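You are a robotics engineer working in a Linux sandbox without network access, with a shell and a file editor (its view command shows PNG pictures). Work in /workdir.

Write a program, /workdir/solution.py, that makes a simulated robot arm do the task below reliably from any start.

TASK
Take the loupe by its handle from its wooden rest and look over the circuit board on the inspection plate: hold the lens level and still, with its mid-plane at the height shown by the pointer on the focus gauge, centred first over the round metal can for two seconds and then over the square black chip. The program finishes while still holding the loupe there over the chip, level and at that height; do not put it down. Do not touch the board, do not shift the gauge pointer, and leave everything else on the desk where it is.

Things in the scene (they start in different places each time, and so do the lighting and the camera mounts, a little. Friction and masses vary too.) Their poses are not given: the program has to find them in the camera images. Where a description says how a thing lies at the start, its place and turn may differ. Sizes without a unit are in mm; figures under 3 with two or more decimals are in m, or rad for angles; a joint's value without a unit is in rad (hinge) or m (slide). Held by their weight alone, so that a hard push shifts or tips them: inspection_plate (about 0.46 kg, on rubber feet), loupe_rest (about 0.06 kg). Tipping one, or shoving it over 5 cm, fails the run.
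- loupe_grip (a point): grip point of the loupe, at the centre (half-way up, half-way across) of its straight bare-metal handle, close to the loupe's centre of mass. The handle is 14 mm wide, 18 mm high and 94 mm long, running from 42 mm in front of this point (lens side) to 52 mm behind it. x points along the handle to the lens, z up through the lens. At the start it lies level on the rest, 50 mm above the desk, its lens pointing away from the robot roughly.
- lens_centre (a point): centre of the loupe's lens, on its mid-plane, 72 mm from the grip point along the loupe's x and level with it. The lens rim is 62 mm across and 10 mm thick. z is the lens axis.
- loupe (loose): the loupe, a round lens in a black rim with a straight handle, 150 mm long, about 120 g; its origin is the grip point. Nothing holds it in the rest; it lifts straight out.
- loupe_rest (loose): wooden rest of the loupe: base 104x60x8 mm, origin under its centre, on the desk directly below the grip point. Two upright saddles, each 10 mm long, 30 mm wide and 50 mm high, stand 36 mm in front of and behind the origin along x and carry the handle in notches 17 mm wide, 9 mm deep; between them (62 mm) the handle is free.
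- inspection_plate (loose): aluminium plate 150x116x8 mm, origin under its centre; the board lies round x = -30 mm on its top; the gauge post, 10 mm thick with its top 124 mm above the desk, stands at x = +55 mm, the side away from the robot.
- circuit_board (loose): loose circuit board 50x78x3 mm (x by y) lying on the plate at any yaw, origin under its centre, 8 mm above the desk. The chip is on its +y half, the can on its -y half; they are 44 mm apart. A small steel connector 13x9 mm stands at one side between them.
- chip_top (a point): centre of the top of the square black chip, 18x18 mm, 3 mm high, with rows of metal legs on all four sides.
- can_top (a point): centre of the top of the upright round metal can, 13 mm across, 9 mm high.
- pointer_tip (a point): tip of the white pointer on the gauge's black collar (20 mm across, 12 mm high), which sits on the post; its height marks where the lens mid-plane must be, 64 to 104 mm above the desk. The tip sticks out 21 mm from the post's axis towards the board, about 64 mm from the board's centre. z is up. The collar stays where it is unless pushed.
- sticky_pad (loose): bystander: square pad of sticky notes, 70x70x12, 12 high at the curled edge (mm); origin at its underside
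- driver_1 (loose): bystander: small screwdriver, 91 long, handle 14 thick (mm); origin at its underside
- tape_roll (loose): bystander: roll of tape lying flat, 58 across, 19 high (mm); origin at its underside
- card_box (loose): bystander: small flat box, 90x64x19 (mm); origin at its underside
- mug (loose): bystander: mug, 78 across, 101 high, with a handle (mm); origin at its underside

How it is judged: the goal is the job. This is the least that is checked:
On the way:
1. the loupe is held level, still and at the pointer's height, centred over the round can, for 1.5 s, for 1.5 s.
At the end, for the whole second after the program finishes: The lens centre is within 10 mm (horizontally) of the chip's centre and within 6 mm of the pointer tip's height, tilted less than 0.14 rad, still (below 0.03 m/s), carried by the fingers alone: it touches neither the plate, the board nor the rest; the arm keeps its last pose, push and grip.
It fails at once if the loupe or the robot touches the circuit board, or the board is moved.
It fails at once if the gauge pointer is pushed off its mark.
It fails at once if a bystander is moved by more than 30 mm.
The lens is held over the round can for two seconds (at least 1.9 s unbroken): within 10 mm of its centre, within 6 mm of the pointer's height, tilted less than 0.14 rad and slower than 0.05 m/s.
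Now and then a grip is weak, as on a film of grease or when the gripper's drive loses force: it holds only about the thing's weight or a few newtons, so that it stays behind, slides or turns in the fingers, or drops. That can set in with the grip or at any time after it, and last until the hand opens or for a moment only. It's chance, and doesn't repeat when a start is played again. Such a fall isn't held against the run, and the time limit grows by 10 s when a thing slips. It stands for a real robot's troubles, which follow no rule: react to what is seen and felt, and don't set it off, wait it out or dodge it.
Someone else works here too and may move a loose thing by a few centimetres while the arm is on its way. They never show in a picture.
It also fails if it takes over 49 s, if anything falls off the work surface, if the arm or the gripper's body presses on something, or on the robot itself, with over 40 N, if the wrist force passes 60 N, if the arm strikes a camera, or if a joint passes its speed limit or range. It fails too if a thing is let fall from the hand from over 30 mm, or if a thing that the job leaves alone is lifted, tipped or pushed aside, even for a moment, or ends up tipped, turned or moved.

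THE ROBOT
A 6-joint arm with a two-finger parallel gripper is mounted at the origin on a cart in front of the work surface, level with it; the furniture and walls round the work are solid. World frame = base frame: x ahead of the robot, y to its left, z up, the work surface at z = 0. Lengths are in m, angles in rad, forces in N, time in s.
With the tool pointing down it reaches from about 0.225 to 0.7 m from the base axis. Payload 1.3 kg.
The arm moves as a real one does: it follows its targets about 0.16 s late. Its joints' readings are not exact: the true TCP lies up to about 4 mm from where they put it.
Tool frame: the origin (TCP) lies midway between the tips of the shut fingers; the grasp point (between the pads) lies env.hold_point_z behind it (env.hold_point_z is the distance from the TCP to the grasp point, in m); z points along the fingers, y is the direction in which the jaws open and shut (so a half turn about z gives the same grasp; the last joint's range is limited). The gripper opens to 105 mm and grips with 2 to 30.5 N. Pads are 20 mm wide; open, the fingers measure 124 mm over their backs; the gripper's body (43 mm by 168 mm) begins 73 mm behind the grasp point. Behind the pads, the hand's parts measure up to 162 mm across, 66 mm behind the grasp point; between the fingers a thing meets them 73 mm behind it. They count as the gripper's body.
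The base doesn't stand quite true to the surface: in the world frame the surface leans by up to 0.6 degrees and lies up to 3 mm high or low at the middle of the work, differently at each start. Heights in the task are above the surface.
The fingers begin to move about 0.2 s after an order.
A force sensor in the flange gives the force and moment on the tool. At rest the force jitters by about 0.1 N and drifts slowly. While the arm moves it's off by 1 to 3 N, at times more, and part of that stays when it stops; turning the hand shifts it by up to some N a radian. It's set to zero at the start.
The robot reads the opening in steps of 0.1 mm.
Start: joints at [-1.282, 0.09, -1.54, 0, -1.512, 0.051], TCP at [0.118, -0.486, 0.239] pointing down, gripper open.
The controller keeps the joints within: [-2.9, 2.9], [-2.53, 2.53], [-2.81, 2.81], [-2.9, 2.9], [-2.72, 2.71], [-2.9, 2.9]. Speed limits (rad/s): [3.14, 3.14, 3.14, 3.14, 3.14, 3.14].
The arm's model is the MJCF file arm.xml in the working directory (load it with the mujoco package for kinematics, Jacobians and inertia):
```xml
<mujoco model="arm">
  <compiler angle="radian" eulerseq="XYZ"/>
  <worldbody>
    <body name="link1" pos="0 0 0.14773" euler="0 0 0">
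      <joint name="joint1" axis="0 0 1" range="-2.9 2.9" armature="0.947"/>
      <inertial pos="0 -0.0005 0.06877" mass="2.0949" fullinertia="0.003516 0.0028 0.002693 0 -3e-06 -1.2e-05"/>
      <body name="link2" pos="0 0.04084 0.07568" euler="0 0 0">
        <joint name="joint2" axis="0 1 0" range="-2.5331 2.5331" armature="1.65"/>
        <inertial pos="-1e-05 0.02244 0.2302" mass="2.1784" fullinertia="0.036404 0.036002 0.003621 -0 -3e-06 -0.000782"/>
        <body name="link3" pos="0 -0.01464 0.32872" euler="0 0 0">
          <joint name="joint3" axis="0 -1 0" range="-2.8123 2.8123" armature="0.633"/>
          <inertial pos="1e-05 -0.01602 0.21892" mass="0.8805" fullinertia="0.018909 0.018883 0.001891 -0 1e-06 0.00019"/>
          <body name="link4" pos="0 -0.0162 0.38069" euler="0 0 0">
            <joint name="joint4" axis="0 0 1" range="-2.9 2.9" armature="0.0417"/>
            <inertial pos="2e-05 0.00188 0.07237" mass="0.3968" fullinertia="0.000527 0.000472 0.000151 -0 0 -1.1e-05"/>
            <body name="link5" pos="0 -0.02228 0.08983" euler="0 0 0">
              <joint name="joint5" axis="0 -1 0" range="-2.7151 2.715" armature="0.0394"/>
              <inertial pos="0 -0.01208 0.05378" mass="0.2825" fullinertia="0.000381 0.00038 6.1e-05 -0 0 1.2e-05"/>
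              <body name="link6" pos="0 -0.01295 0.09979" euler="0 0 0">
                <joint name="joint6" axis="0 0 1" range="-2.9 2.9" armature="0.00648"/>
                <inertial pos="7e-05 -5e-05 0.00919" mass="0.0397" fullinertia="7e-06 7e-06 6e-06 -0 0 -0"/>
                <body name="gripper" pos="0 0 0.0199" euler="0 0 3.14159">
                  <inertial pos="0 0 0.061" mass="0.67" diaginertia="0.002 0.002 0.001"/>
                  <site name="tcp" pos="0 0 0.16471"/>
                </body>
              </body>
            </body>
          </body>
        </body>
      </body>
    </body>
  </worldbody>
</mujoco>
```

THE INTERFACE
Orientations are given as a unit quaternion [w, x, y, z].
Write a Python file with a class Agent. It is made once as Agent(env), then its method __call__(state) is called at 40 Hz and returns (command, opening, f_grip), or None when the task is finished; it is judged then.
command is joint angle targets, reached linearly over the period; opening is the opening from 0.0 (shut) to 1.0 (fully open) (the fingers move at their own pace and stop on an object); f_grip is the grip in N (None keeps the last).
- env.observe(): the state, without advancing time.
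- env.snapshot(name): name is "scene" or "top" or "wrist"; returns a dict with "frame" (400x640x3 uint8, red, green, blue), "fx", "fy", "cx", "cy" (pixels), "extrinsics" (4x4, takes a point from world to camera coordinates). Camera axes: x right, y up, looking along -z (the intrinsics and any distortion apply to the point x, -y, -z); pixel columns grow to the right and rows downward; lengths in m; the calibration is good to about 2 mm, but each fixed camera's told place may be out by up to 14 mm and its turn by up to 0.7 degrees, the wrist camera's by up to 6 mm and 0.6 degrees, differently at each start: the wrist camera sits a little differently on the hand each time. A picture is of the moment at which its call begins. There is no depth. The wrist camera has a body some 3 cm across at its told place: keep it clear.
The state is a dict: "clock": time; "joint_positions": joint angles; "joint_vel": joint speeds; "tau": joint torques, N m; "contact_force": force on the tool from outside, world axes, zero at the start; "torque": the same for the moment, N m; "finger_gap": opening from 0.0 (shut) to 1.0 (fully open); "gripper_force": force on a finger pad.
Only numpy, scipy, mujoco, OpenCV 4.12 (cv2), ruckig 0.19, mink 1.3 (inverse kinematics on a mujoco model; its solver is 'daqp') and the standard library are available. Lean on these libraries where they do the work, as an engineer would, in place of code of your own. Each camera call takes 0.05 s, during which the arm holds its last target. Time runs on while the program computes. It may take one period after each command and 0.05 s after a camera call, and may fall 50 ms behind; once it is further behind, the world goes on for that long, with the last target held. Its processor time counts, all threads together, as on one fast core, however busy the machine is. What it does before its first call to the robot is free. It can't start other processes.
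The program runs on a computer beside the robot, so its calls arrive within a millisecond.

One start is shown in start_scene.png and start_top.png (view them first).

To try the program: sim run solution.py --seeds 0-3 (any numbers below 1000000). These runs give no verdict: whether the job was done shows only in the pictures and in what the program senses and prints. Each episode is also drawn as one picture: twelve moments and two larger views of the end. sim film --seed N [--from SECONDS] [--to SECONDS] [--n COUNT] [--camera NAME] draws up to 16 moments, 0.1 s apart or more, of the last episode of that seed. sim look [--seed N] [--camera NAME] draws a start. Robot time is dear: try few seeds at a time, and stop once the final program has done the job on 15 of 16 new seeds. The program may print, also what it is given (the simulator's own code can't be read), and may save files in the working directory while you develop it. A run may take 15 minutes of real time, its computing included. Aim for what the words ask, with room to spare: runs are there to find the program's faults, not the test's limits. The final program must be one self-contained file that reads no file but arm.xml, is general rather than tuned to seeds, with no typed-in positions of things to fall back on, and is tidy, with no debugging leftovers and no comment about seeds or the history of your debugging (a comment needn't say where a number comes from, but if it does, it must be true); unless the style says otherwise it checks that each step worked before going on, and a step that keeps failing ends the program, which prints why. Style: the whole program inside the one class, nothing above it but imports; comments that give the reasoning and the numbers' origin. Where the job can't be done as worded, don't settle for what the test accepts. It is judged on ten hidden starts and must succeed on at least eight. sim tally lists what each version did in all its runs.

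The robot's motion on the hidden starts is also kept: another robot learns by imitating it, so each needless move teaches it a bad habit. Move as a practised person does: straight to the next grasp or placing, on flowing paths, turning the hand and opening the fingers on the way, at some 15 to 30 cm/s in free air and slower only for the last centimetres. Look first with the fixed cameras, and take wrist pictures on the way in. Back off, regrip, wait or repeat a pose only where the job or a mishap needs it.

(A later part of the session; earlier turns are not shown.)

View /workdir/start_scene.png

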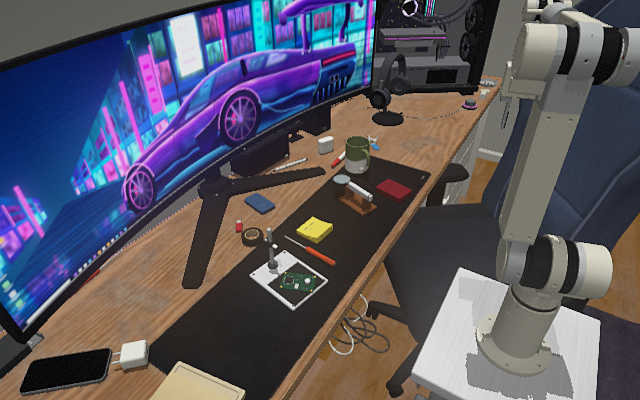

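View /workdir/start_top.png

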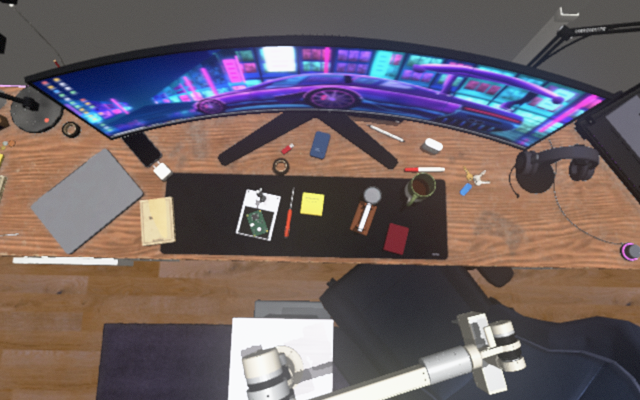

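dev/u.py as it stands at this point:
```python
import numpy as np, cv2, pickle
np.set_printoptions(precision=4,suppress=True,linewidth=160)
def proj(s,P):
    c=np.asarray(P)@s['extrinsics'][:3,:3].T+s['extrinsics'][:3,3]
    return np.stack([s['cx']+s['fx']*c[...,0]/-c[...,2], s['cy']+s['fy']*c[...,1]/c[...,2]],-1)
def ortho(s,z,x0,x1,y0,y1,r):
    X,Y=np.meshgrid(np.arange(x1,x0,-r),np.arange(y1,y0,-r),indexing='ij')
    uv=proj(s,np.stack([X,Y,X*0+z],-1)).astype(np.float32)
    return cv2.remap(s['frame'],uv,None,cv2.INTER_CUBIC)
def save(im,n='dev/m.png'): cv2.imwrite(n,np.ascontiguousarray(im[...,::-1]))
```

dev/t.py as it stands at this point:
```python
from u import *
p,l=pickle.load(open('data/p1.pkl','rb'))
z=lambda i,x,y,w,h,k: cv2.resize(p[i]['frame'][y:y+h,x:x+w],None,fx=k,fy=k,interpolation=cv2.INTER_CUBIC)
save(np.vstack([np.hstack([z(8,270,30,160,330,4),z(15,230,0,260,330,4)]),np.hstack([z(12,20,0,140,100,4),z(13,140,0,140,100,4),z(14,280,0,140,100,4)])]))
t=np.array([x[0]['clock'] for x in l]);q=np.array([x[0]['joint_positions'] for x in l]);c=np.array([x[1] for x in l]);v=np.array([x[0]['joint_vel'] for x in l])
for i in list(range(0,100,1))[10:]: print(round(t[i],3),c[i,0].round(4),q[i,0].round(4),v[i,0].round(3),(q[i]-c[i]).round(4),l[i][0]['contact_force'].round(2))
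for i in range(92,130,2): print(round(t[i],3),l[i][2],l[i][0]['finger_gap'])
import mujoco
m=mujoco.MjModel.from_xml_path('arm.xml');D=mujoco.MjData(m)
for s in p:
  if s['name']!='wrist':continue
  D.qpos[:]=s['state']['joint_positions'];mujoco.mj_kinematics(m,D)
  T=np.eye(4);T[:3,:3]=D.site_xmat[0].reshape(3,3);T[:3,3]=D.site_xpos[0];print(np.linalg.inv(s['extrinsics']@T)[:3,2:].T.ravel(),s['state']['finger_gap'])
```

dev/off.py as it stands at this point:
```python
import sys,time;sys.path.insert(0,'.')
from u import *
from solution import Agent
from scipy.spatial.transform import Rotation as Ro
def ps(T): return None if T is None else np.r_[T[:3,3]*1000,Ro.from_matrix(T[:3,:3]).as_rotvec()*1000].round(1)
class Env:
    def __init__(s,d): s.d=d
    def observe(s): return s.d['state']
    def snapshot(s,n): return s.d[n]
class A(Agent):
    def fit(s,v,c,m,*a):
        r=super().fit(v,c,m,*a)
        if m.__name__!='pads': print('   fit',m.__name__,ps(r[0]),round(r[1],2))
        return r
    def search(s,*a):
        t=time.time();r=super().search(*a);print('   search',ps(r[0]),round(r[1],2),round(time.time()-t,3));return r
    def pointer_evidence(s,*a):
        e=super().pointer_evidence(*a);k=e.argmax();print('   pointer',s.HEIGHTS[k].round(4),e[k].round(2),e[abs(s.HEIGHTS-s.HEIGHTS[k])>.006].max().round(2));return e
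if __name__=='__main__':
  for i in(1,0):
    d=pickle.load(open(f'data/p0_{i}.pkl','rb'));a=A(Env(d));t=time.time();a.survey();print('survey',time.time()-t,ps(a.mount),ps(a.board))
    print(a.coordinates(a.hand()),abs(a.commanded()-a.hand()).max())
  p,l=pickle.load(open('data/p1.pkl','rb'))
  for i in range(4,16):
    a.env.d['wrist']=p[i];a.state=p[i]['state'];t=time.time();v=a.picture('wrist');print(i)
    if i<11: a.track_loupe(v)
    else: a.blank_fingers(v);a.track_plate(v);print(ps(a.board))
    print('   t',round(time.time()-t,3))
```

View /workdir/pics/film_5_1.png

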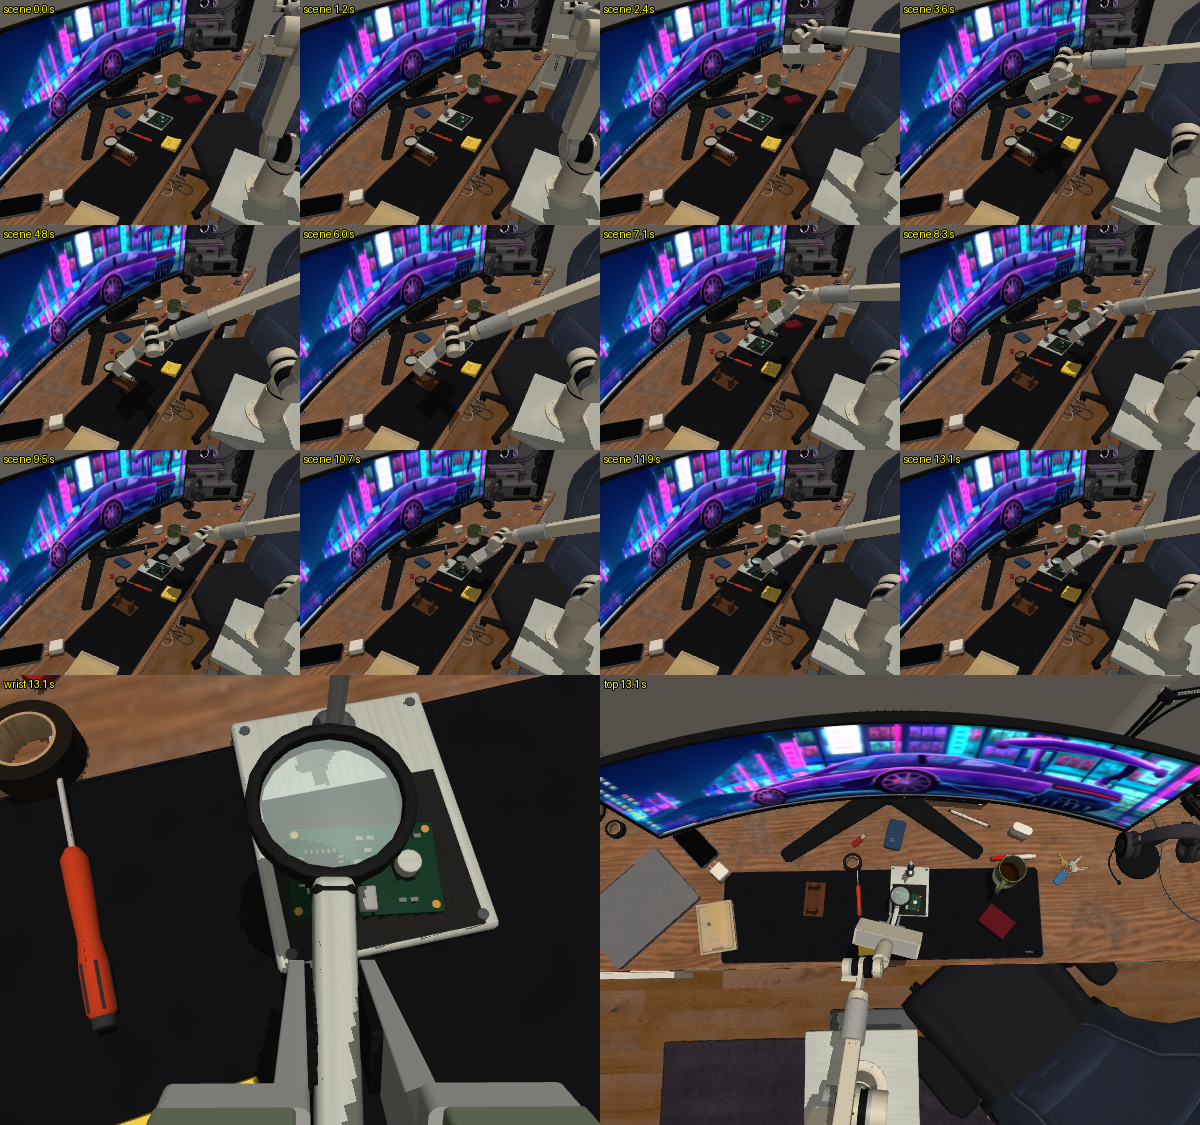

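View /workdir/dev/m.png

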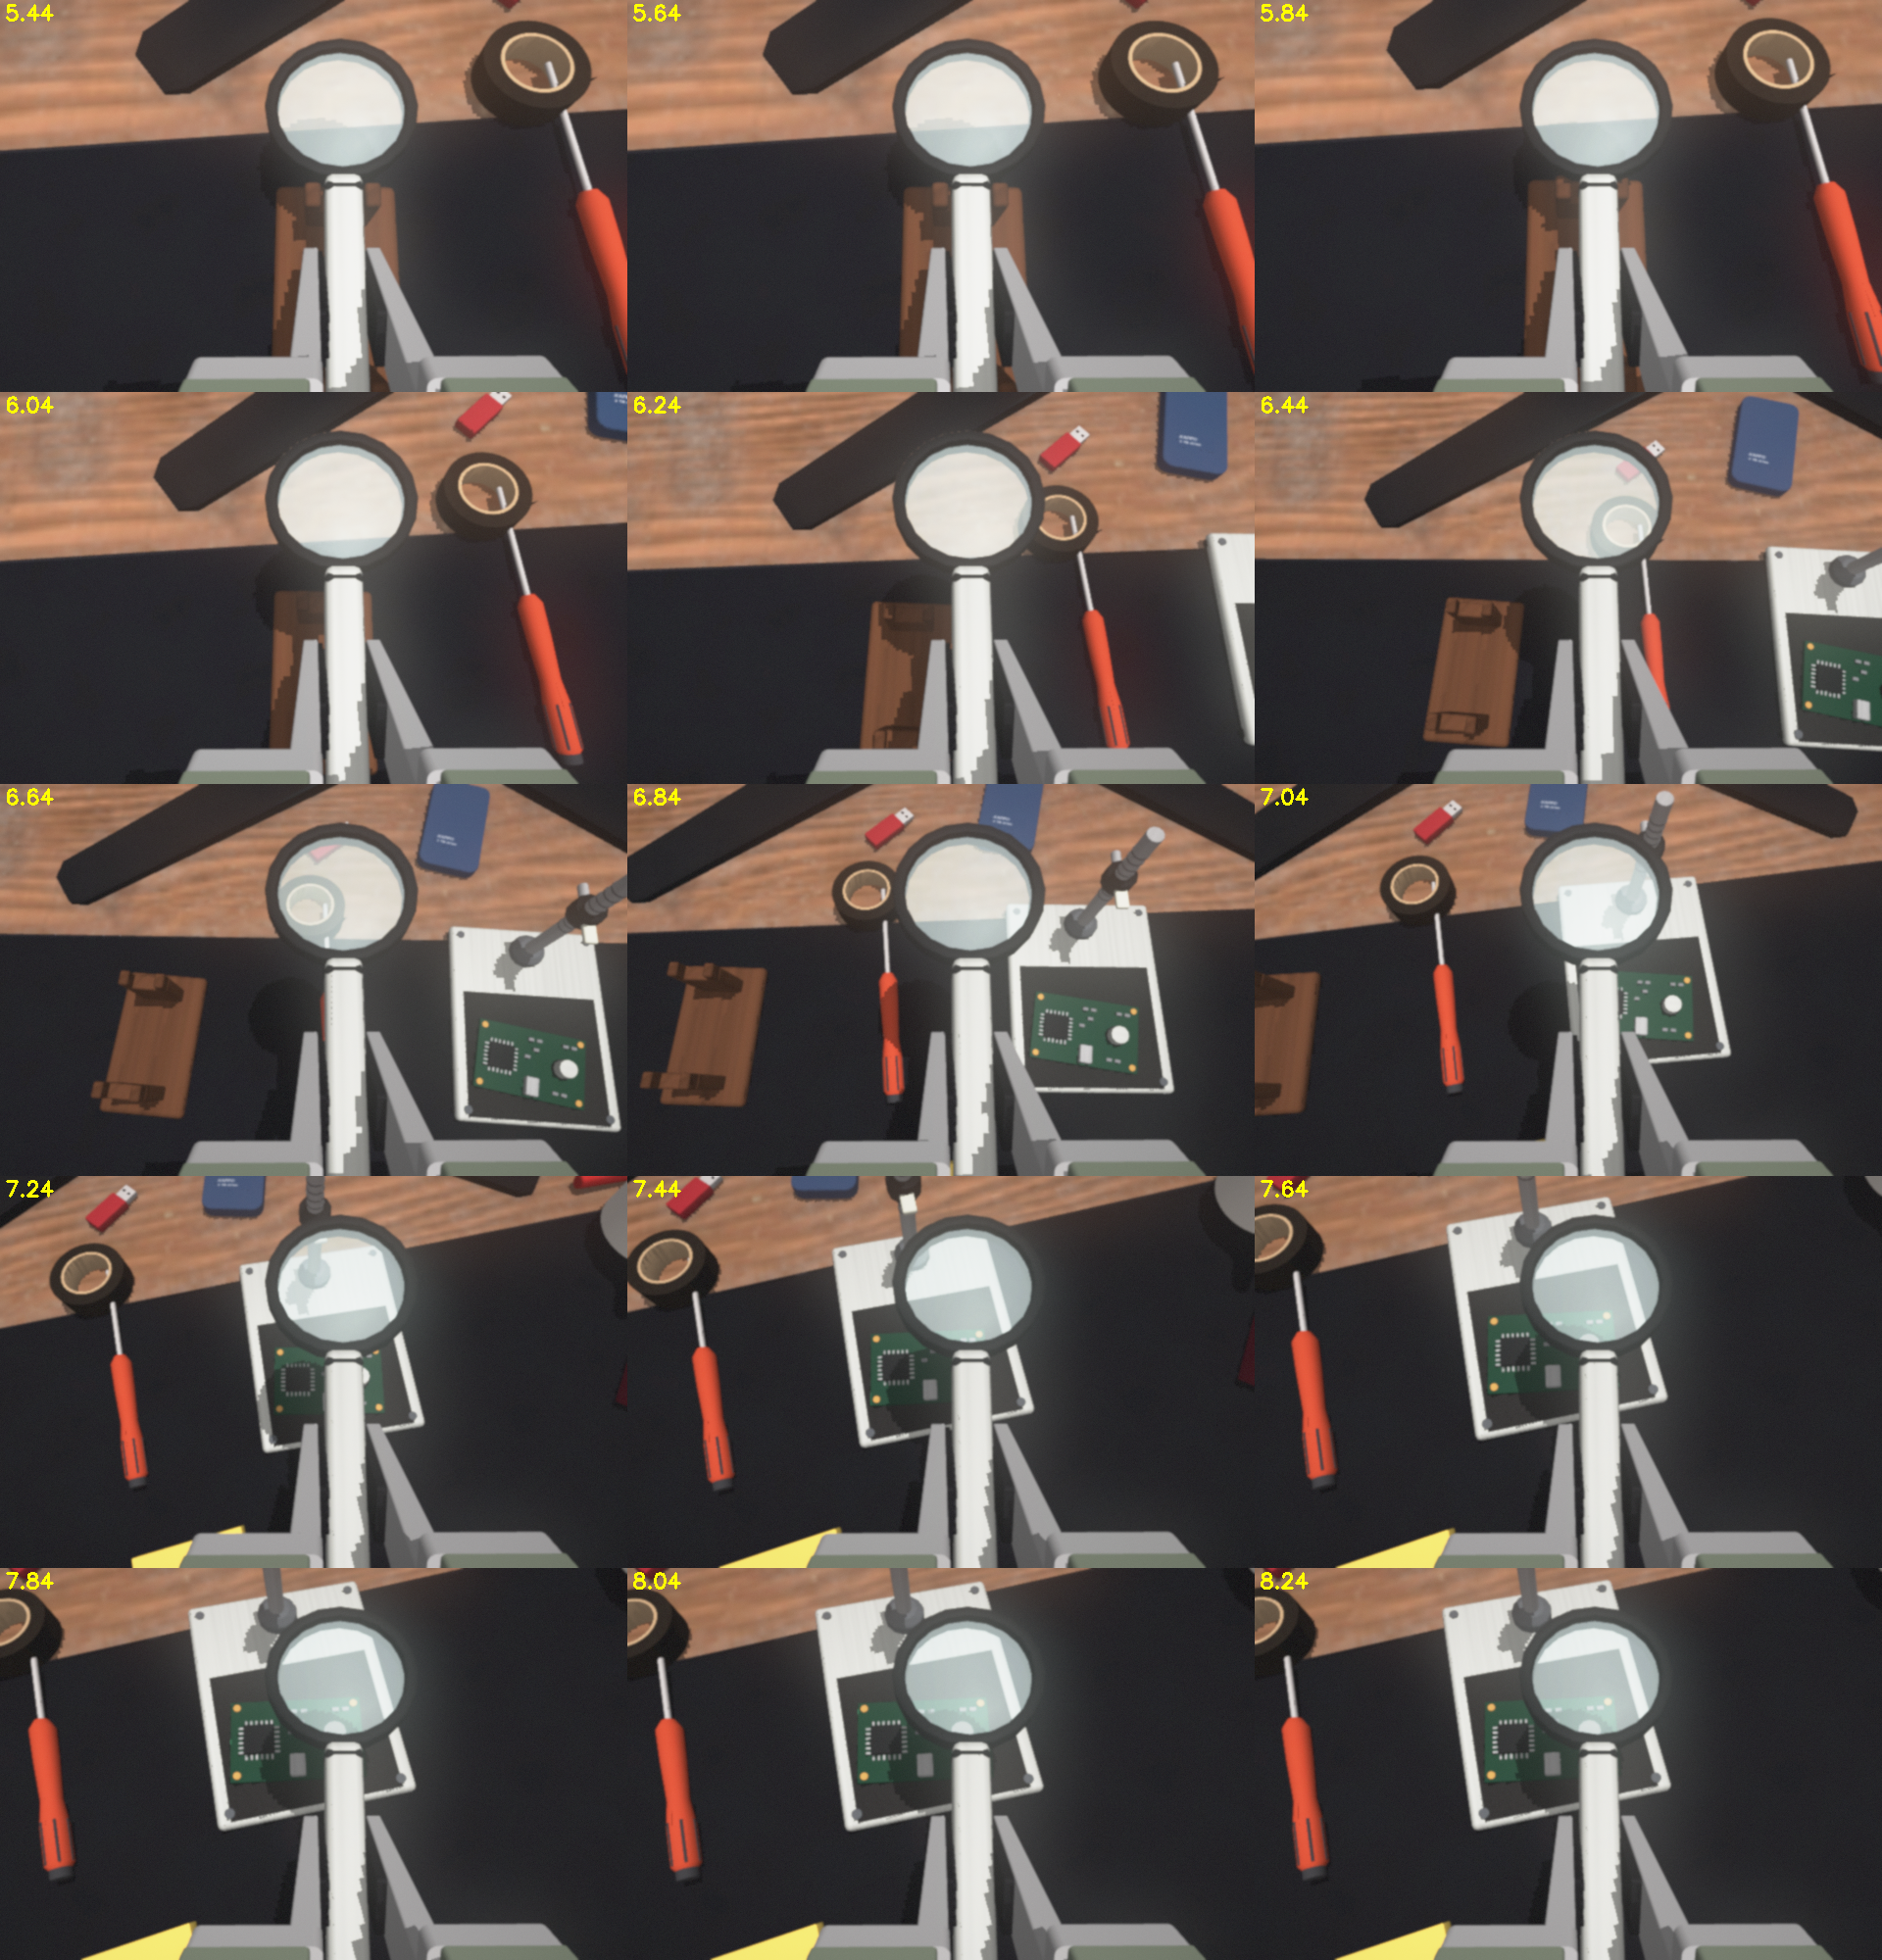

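```bash
cd /workdir; cat > dev/t.py <<'E'
from u import *
for n,a,b in((4,5.45,6.1),(4,10.35,11.1)):
  L=pickle.load(open(f'data/r{n}.pkl','rb'))['L'];L=[l for l in L if a<l[0]['clock']<b];q0=L[0][1];H0=L[0][2]
  for st,q,H,C,op,ct in L: print(round(st['clock'],3),((q-q0)*1000).round(0),((st['joint_positions']-q0)*1000).round(0),((C-H0)[:3,3]*1000).round(1),((H-H0)[:3,3]*1000).round(1))
E
python dev/t.py
cat > dev/g4.py <<'E'
from off import *
from scipy.optimize import least_squares
a=Agent(Env(pickle.load(open('data/p0_0.pkl','rb'))))
V=[]
for n in (3,4):
    d=pickle.load(open(f'data/r{n}.pkl','rb'));tg=[e[0] for e in d['ev'] if e[1]=='held'][0]
    for p in d['P']:
        if p['state']['clock']<tg+.01 and p.get('fits') and p['fits'][-1][0]=='loupe_edges' and p['name']=='wrist':
            a.env.d['wrist']=p;a.state=p['state'];a.mount=np.eye(4);v=a.picture('wrist');a.blank_fingers(v);V.append((v,a.levelled(p['fits'][-1][1][0])))
def model(x,eye):
    r1,z1,r2,z2=x/1000
    A=a.ring([.072,0,z1],r1,48);B=a.ring([.072,0,z2],r2,48)
    ray=eye-A[:,:3];slant=-(ray[:,:2]*A[:,6:8]).sum(1)/ray[:,2]
    G=np.where((slant*(z2-z1)>r2-r1)[:,None],B,A)
    return np.vstack([G,a.loupe_edges(eye)[48:]])
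def res(x):
    out=[]
    for k,(v,T) in enumerate(V):
        M=np.eye(4);M[:3,3]=x[4+4*k:7+4*k]/1000;T2=T@a.pose(M[:3,3],x[7+4*k]/1000)
        eye=np.linalg.inv(v['extrinsics']@T)[:3,3];uv,_=a.project_edges(v,T2,model(x[:4],eye));q,n,ok=C[k];out.append(((uv-q)*n).sum(1)*ok)
    return np.concatenate(out)
C=[]
for v,T in V:
    e=a.loupe_edges(np.linalg.inv(v['extrinsics']@T)[:3,3]);uv,n=a.project_edges(v,T,e);s=np.arange(-7,8);pr=a.sample(v['white'],uv[:,None]+s[:,None]*n[:,None]);g=pr[:,2:]-pr[:,:-2];k=g[:,1:-1].argmax(1)+1;r=np.arange(len(k));A,B,c=g[r,k-1],g[r,k],g[r,k+1]
    C.append((uv+(k-6+np.clip(.5*(A-c)/np.minimum(A-2*B+c,-1e-6),-1,1))[:,None]*n,n,(B>20)&a.visible(v,a.apply(T,e[:,:3]))))
r=least_squares(res,np.r_[25.8,1.5,26.5,4.5,np.zeros(4*len(V))],loss='cauchy',f_scale=.4);print(r.x[:4],r.x[4:].reshape(-1,4).round(1),np.abs(r.fun).mean());print(r.fun[-82:].round(1))
E
python dev/g4.py
```

```text
5.517 [0. 0. 0. 0. 0. 0.] [ 0.  1.  1. -1.  1.  1.] [-0.5 -0.3 -0.1] [0. 0. 0.]
5.542 [ 0. -1.  0.  2. -2. -2.] [ 0.  1.  1. -1.  1.  1.] [-0.5 -0.3  0.7] [-0. -0. -0.]
5.567 [ 0. -4.  1.  4. -5. -5.] [ 0.  1.  1. -1.  1.  1.] [-0.5 -0.3  1.9] [-0. -0. -0.]
5.592 [ 0. -7.  2.  7. -9. -8.] [ 0.  1.  1. -1.  1.  1.] [-0.5 -0.3  3.7] [-0.  0. -0.]
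5.617 [  1. -17.   5.  17. -20. -19.] [ 0.  1.  1. -1.  1.  1.] [-0.5 -0.3  8.7] [-0. -0. -0.]
5.642 [  1. -30.  10.  30. -36. -34.] [ 0.  1.  1. -1.  1.  1.] [-0.5 -0.3 15.7] [0. 0. 0.]
5.717 [  1. -37.  13.  37. -45. -42.] [ 0. -1.  1.  4. -4. -5.] [-0.5 -0.3 19.9] [-1.1 -0.6  0. ]
5.742 [  2. -46.  16.  45. -56. -51.] [ 0. -3.  0.  7. -8. -8.] [-0.5 -0.3 24.5] [-1.9 -1.   0.3]
5.767 [  2. -54.  19.  52. -66. -60.] [  0.  -5.   0.  11. -13. -12.] [-0.5 -0.4 29.4] [-2.8 -1.5  0.6]
5.792 [  2. -64.  22.  59. -77. -70.] [  0.  -8.   0.  15. -18. -17.] [-0.7 -0.7 34.4] [-3.7 -2.1  1.6]
5.817 [ -1. -86.  23.  72. -95. -88.] [  0. -13.   0.  21. -25. -23.] [-1.6 -2.4 44.2] [-4.4 -2.5  3.4]
5.842 [  -6. -111.   19.   83. -108. -109.] [  0. -19.   1.  26. -33. -30.] [-3.3 -6.  53.4] [-4.9 -2.9  6. ]
5.917 [ -10. -125.   15.   89. -113. -122.] [  0. -43.   8.  46. -59. -54.] [-4.3 -8.4 57.7] [-4.9 -3.3 18.7]
5.942 [ -15. -140.   10.   96. -117. -137.] [ -0. -52.  11.  52. -67. -62.] [ -5.4 -11.4  61.9] [-4.4 -3.2 23.8]
5.967 [ -22. -154.    6.  104. -122. -154.] [ -0. -61.  13.  58. -75. -70.] [ -6.4 -14.8  66.3] [-4.2 -3.3 28.5]
5.992 [ -30. -169.    2.  114. -126. -174.] [ -1. -72.  14.  64. -83. -80.] [ -7.3 -18.5  70.7] [-4.4 -3.9 33.2]
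6.017 [ -49. -199.   -4.  140. -136. -222.] [ -3. -83.  13.  70. -90. -90.] [ -9.  -27.3  79.9] [-4.8 -4.9 37.8]
6.042 [ -74. -227.   -9.  172. -147. -283.] [  -6.  -95.   13.   77.  -97. -102.] [-10.5 -37.7  88.5] [-5.  -6.3 42.9]
10.367 [0. 0. 0. 0. 0. 0.] [ -5.   2.   2.   7.  -1. -13.] [0.2 1.5 0.2] [0. 0. 0.]
10.392 [ 4. -0. -1. -5.  0.  9.] [ -5.   2.   2.   7.  -1. -12.] [0.5 2.6 0.2] [ 0. -0.  0.]
10.417 [ 16.  -1.  -2. -22.   1.  36.] [ -5.   2.   2.   7.  -1. -11.] [1.4 5.8 0.2] [-0.1 -0.1 -0. ]
10.442 [ 32.  -1.  -4. -43.   1.  72.] [ -5.   2.   2.   6.  -1. -10.] [ 2.6 10.4  0.2] [-0.2 -0.2 -0.2]
10.517 [ 41.  -2.  -5. -55.   1.  92.] [-1.  2.  0. -4. -0.  6.] [ 3.3 13.   0.2] [-0.3  0.6 -0.6]
10.542 [ 51.  -2.  -6. -67.   1. 113.] [ 2.  2. -1. -8.  0. 13.] [ 4.1 15.8  0.2] [-0.2  1.4 -0.8]
10.567 [ 60.  -2.  -7. -79.   1. 133.] [  5.   2.  -1. -13.   0.  22.] [ 4.8 18.7  0.2] [ 0.   2.4 -1. ]
10.592 [ 70.  -2.  -8. -91.   1. 152.] [ 10.   2.  -2. -20.   0.  34.] [ 5.5 21.6  0.2] [ 0.3  3.7 -1.1]
10.617 [  88.   -2.  -10. -111.   -0.  186.] [ 16.   2.  -3. -29.   1.  48.] [ 6.9 27.4  0.2] [ 0.7  5.4 -1.3]
10.642 [ 104.   -2.  -11. -125.   -1.  210.] [ 23.   2.  -4. -38.   1.  64.] [ 8.1 32.8  0.2] [ 1.2  7.4 -1.4]
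10.717 [ 110.   -2.  -11. -129.   -1.  217.] [ 50.   2.  -7. -70.   1. 117.] [ 8.6 35.2  0.2] [ 3.2 15.1 -1.7]
10.742 [ 116.   -2.  -12. -132.   -1.  222.] [ 58.   2.  -8. -80.   1. 133.] [ 9.  37.2  0.2] [ 3.9 17.9 -1.7]
10.767 [ 120.   -2.  -12. -134.   -1.  224.] [ 66.   2.  -8. -89.   1. 148.] [ 9.4 38.9  0.2] [ 4.6 20.5 -1.8]
10.792 [ 123.   -3.  -12. -134.   -1.  225.] [ 74.   2.  -9. -97.   1. 163.] [ 9.6 40.2  0.2] [ 5.2 23.  -1.8]
10.817 [ 126.   -3.  -12. -135.   -2.  226.] [  82.    2.  -10. -105.    1.  176.] [ 9.8 41.8  0.2] [ 5.9 25.7 -1.8]
10.842 [ 127.   -3.  -13. -135.   -2.  226.] [  90.    2.  -10. -111.    1.  187.] [ 9.8 42.3  0.2] [ 6.5 28.3 -1.8]
10.917 [ 128.   -4.  -13. -135.   -2.  226.] [ 108.    2.  -11. -125.    1.  209.] [ 9.8 42.4  0.2] [ 8.1 34.9 -1.8]
10.942 [ 128.   -4.  -13. -135.   -2.  226.] [ 113.    2.  -12. -127.    1.  213.] [ 9.8 42.4  0.2] [ 8.5 36.6 -1.9]
10.967 [ 128.   -4.  -13. -135.   -2.  226.] [ 116.    2.  -12. -129.    1.  217.] [ 9.8 42.4  0.2] [ 8.7 37.9 -1.9]
10.992 [ 128.   -4.  -13. -135.   -2.  226.] [ 119.    2.  -12. -131.    1.  219.] [ 9.8 42.4  0.2] [ 8.9 39.  -2. ]
11.017 [ 128.   -4.  -13. -135.   -2.  226.] [ 121.    2.  -12. -132.    0.  221.] [ 9.8 42.4  0.2] [ 9.  39.8 -2. ]
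11.042 [ 128.   -4.  -13. -135.   -2.  226.] [ 122.    2.  -13. -132.   -0.  222.] [ 9.8 42.4  0.2] [ 9.  40.4 -2. ]
[26.0835  2.4317 26.1446  4.6312] [[ -0.4   0.2   0.3 -14.1]
 [  0.1   0.6  -1.5  -7.6]
 [  0.3   0.6  -2.5  -4.4]
 [  0.5  -0.   -2.7   0.7]
 [  0.4  -0.3  -2.6   2.8]
 [  0.3  -0.3  -2.1   3.5]
 [  0.4  -0.5  -3.    6. ]
 [  0.2   0.7  -1.9  -7.1]
 [  0.4   0.7  -2.6  -6.1]
 [  0.4  -0.   -2.4   0.1]
 [  0.1  -0.3  -1.2   4.5]
 [  0.1   0.3  -1.2  -4.4]
 [  0.1  -0.1  -1.3   0.7]
 [  0.2  -0.1  -1.3   0.2]
 [  0.4  -0.4  -3.7   4.7]] 0.19058420148047459
[ 0.4 -0.1 -0.1  0.3 -0.2  0.4  0.   0.2  0.1 -0.1  0.1 -0.2  0.1  0.   0.1 -0.  -0.4  0.3 -0.2  0.1 -0.5 -0.3 -0.1 -0.6  0.2 -0.5  0.   0.1 -0.1  0.3 -0.3
  0.3 -0.   0.3 -0.4 -0.1  0.3 -0.   0.1 -0.   0.  -0.  -0.2  0.2 -0.3  0.  -0.1 -0.3  0.   0.  -0.  -0.  -0.  -0.  -0.  -0.  -0.  -0.  -0.7  0.  -0.2 -0.5
  0.  -0.  -0.  -0.  -0.  -0.  -0.  -0.  -0.  -0.  -1.4 -0.9 -1.1 -1.2  0.   0.   0.  -0.4 -0.2 -0.2]
```

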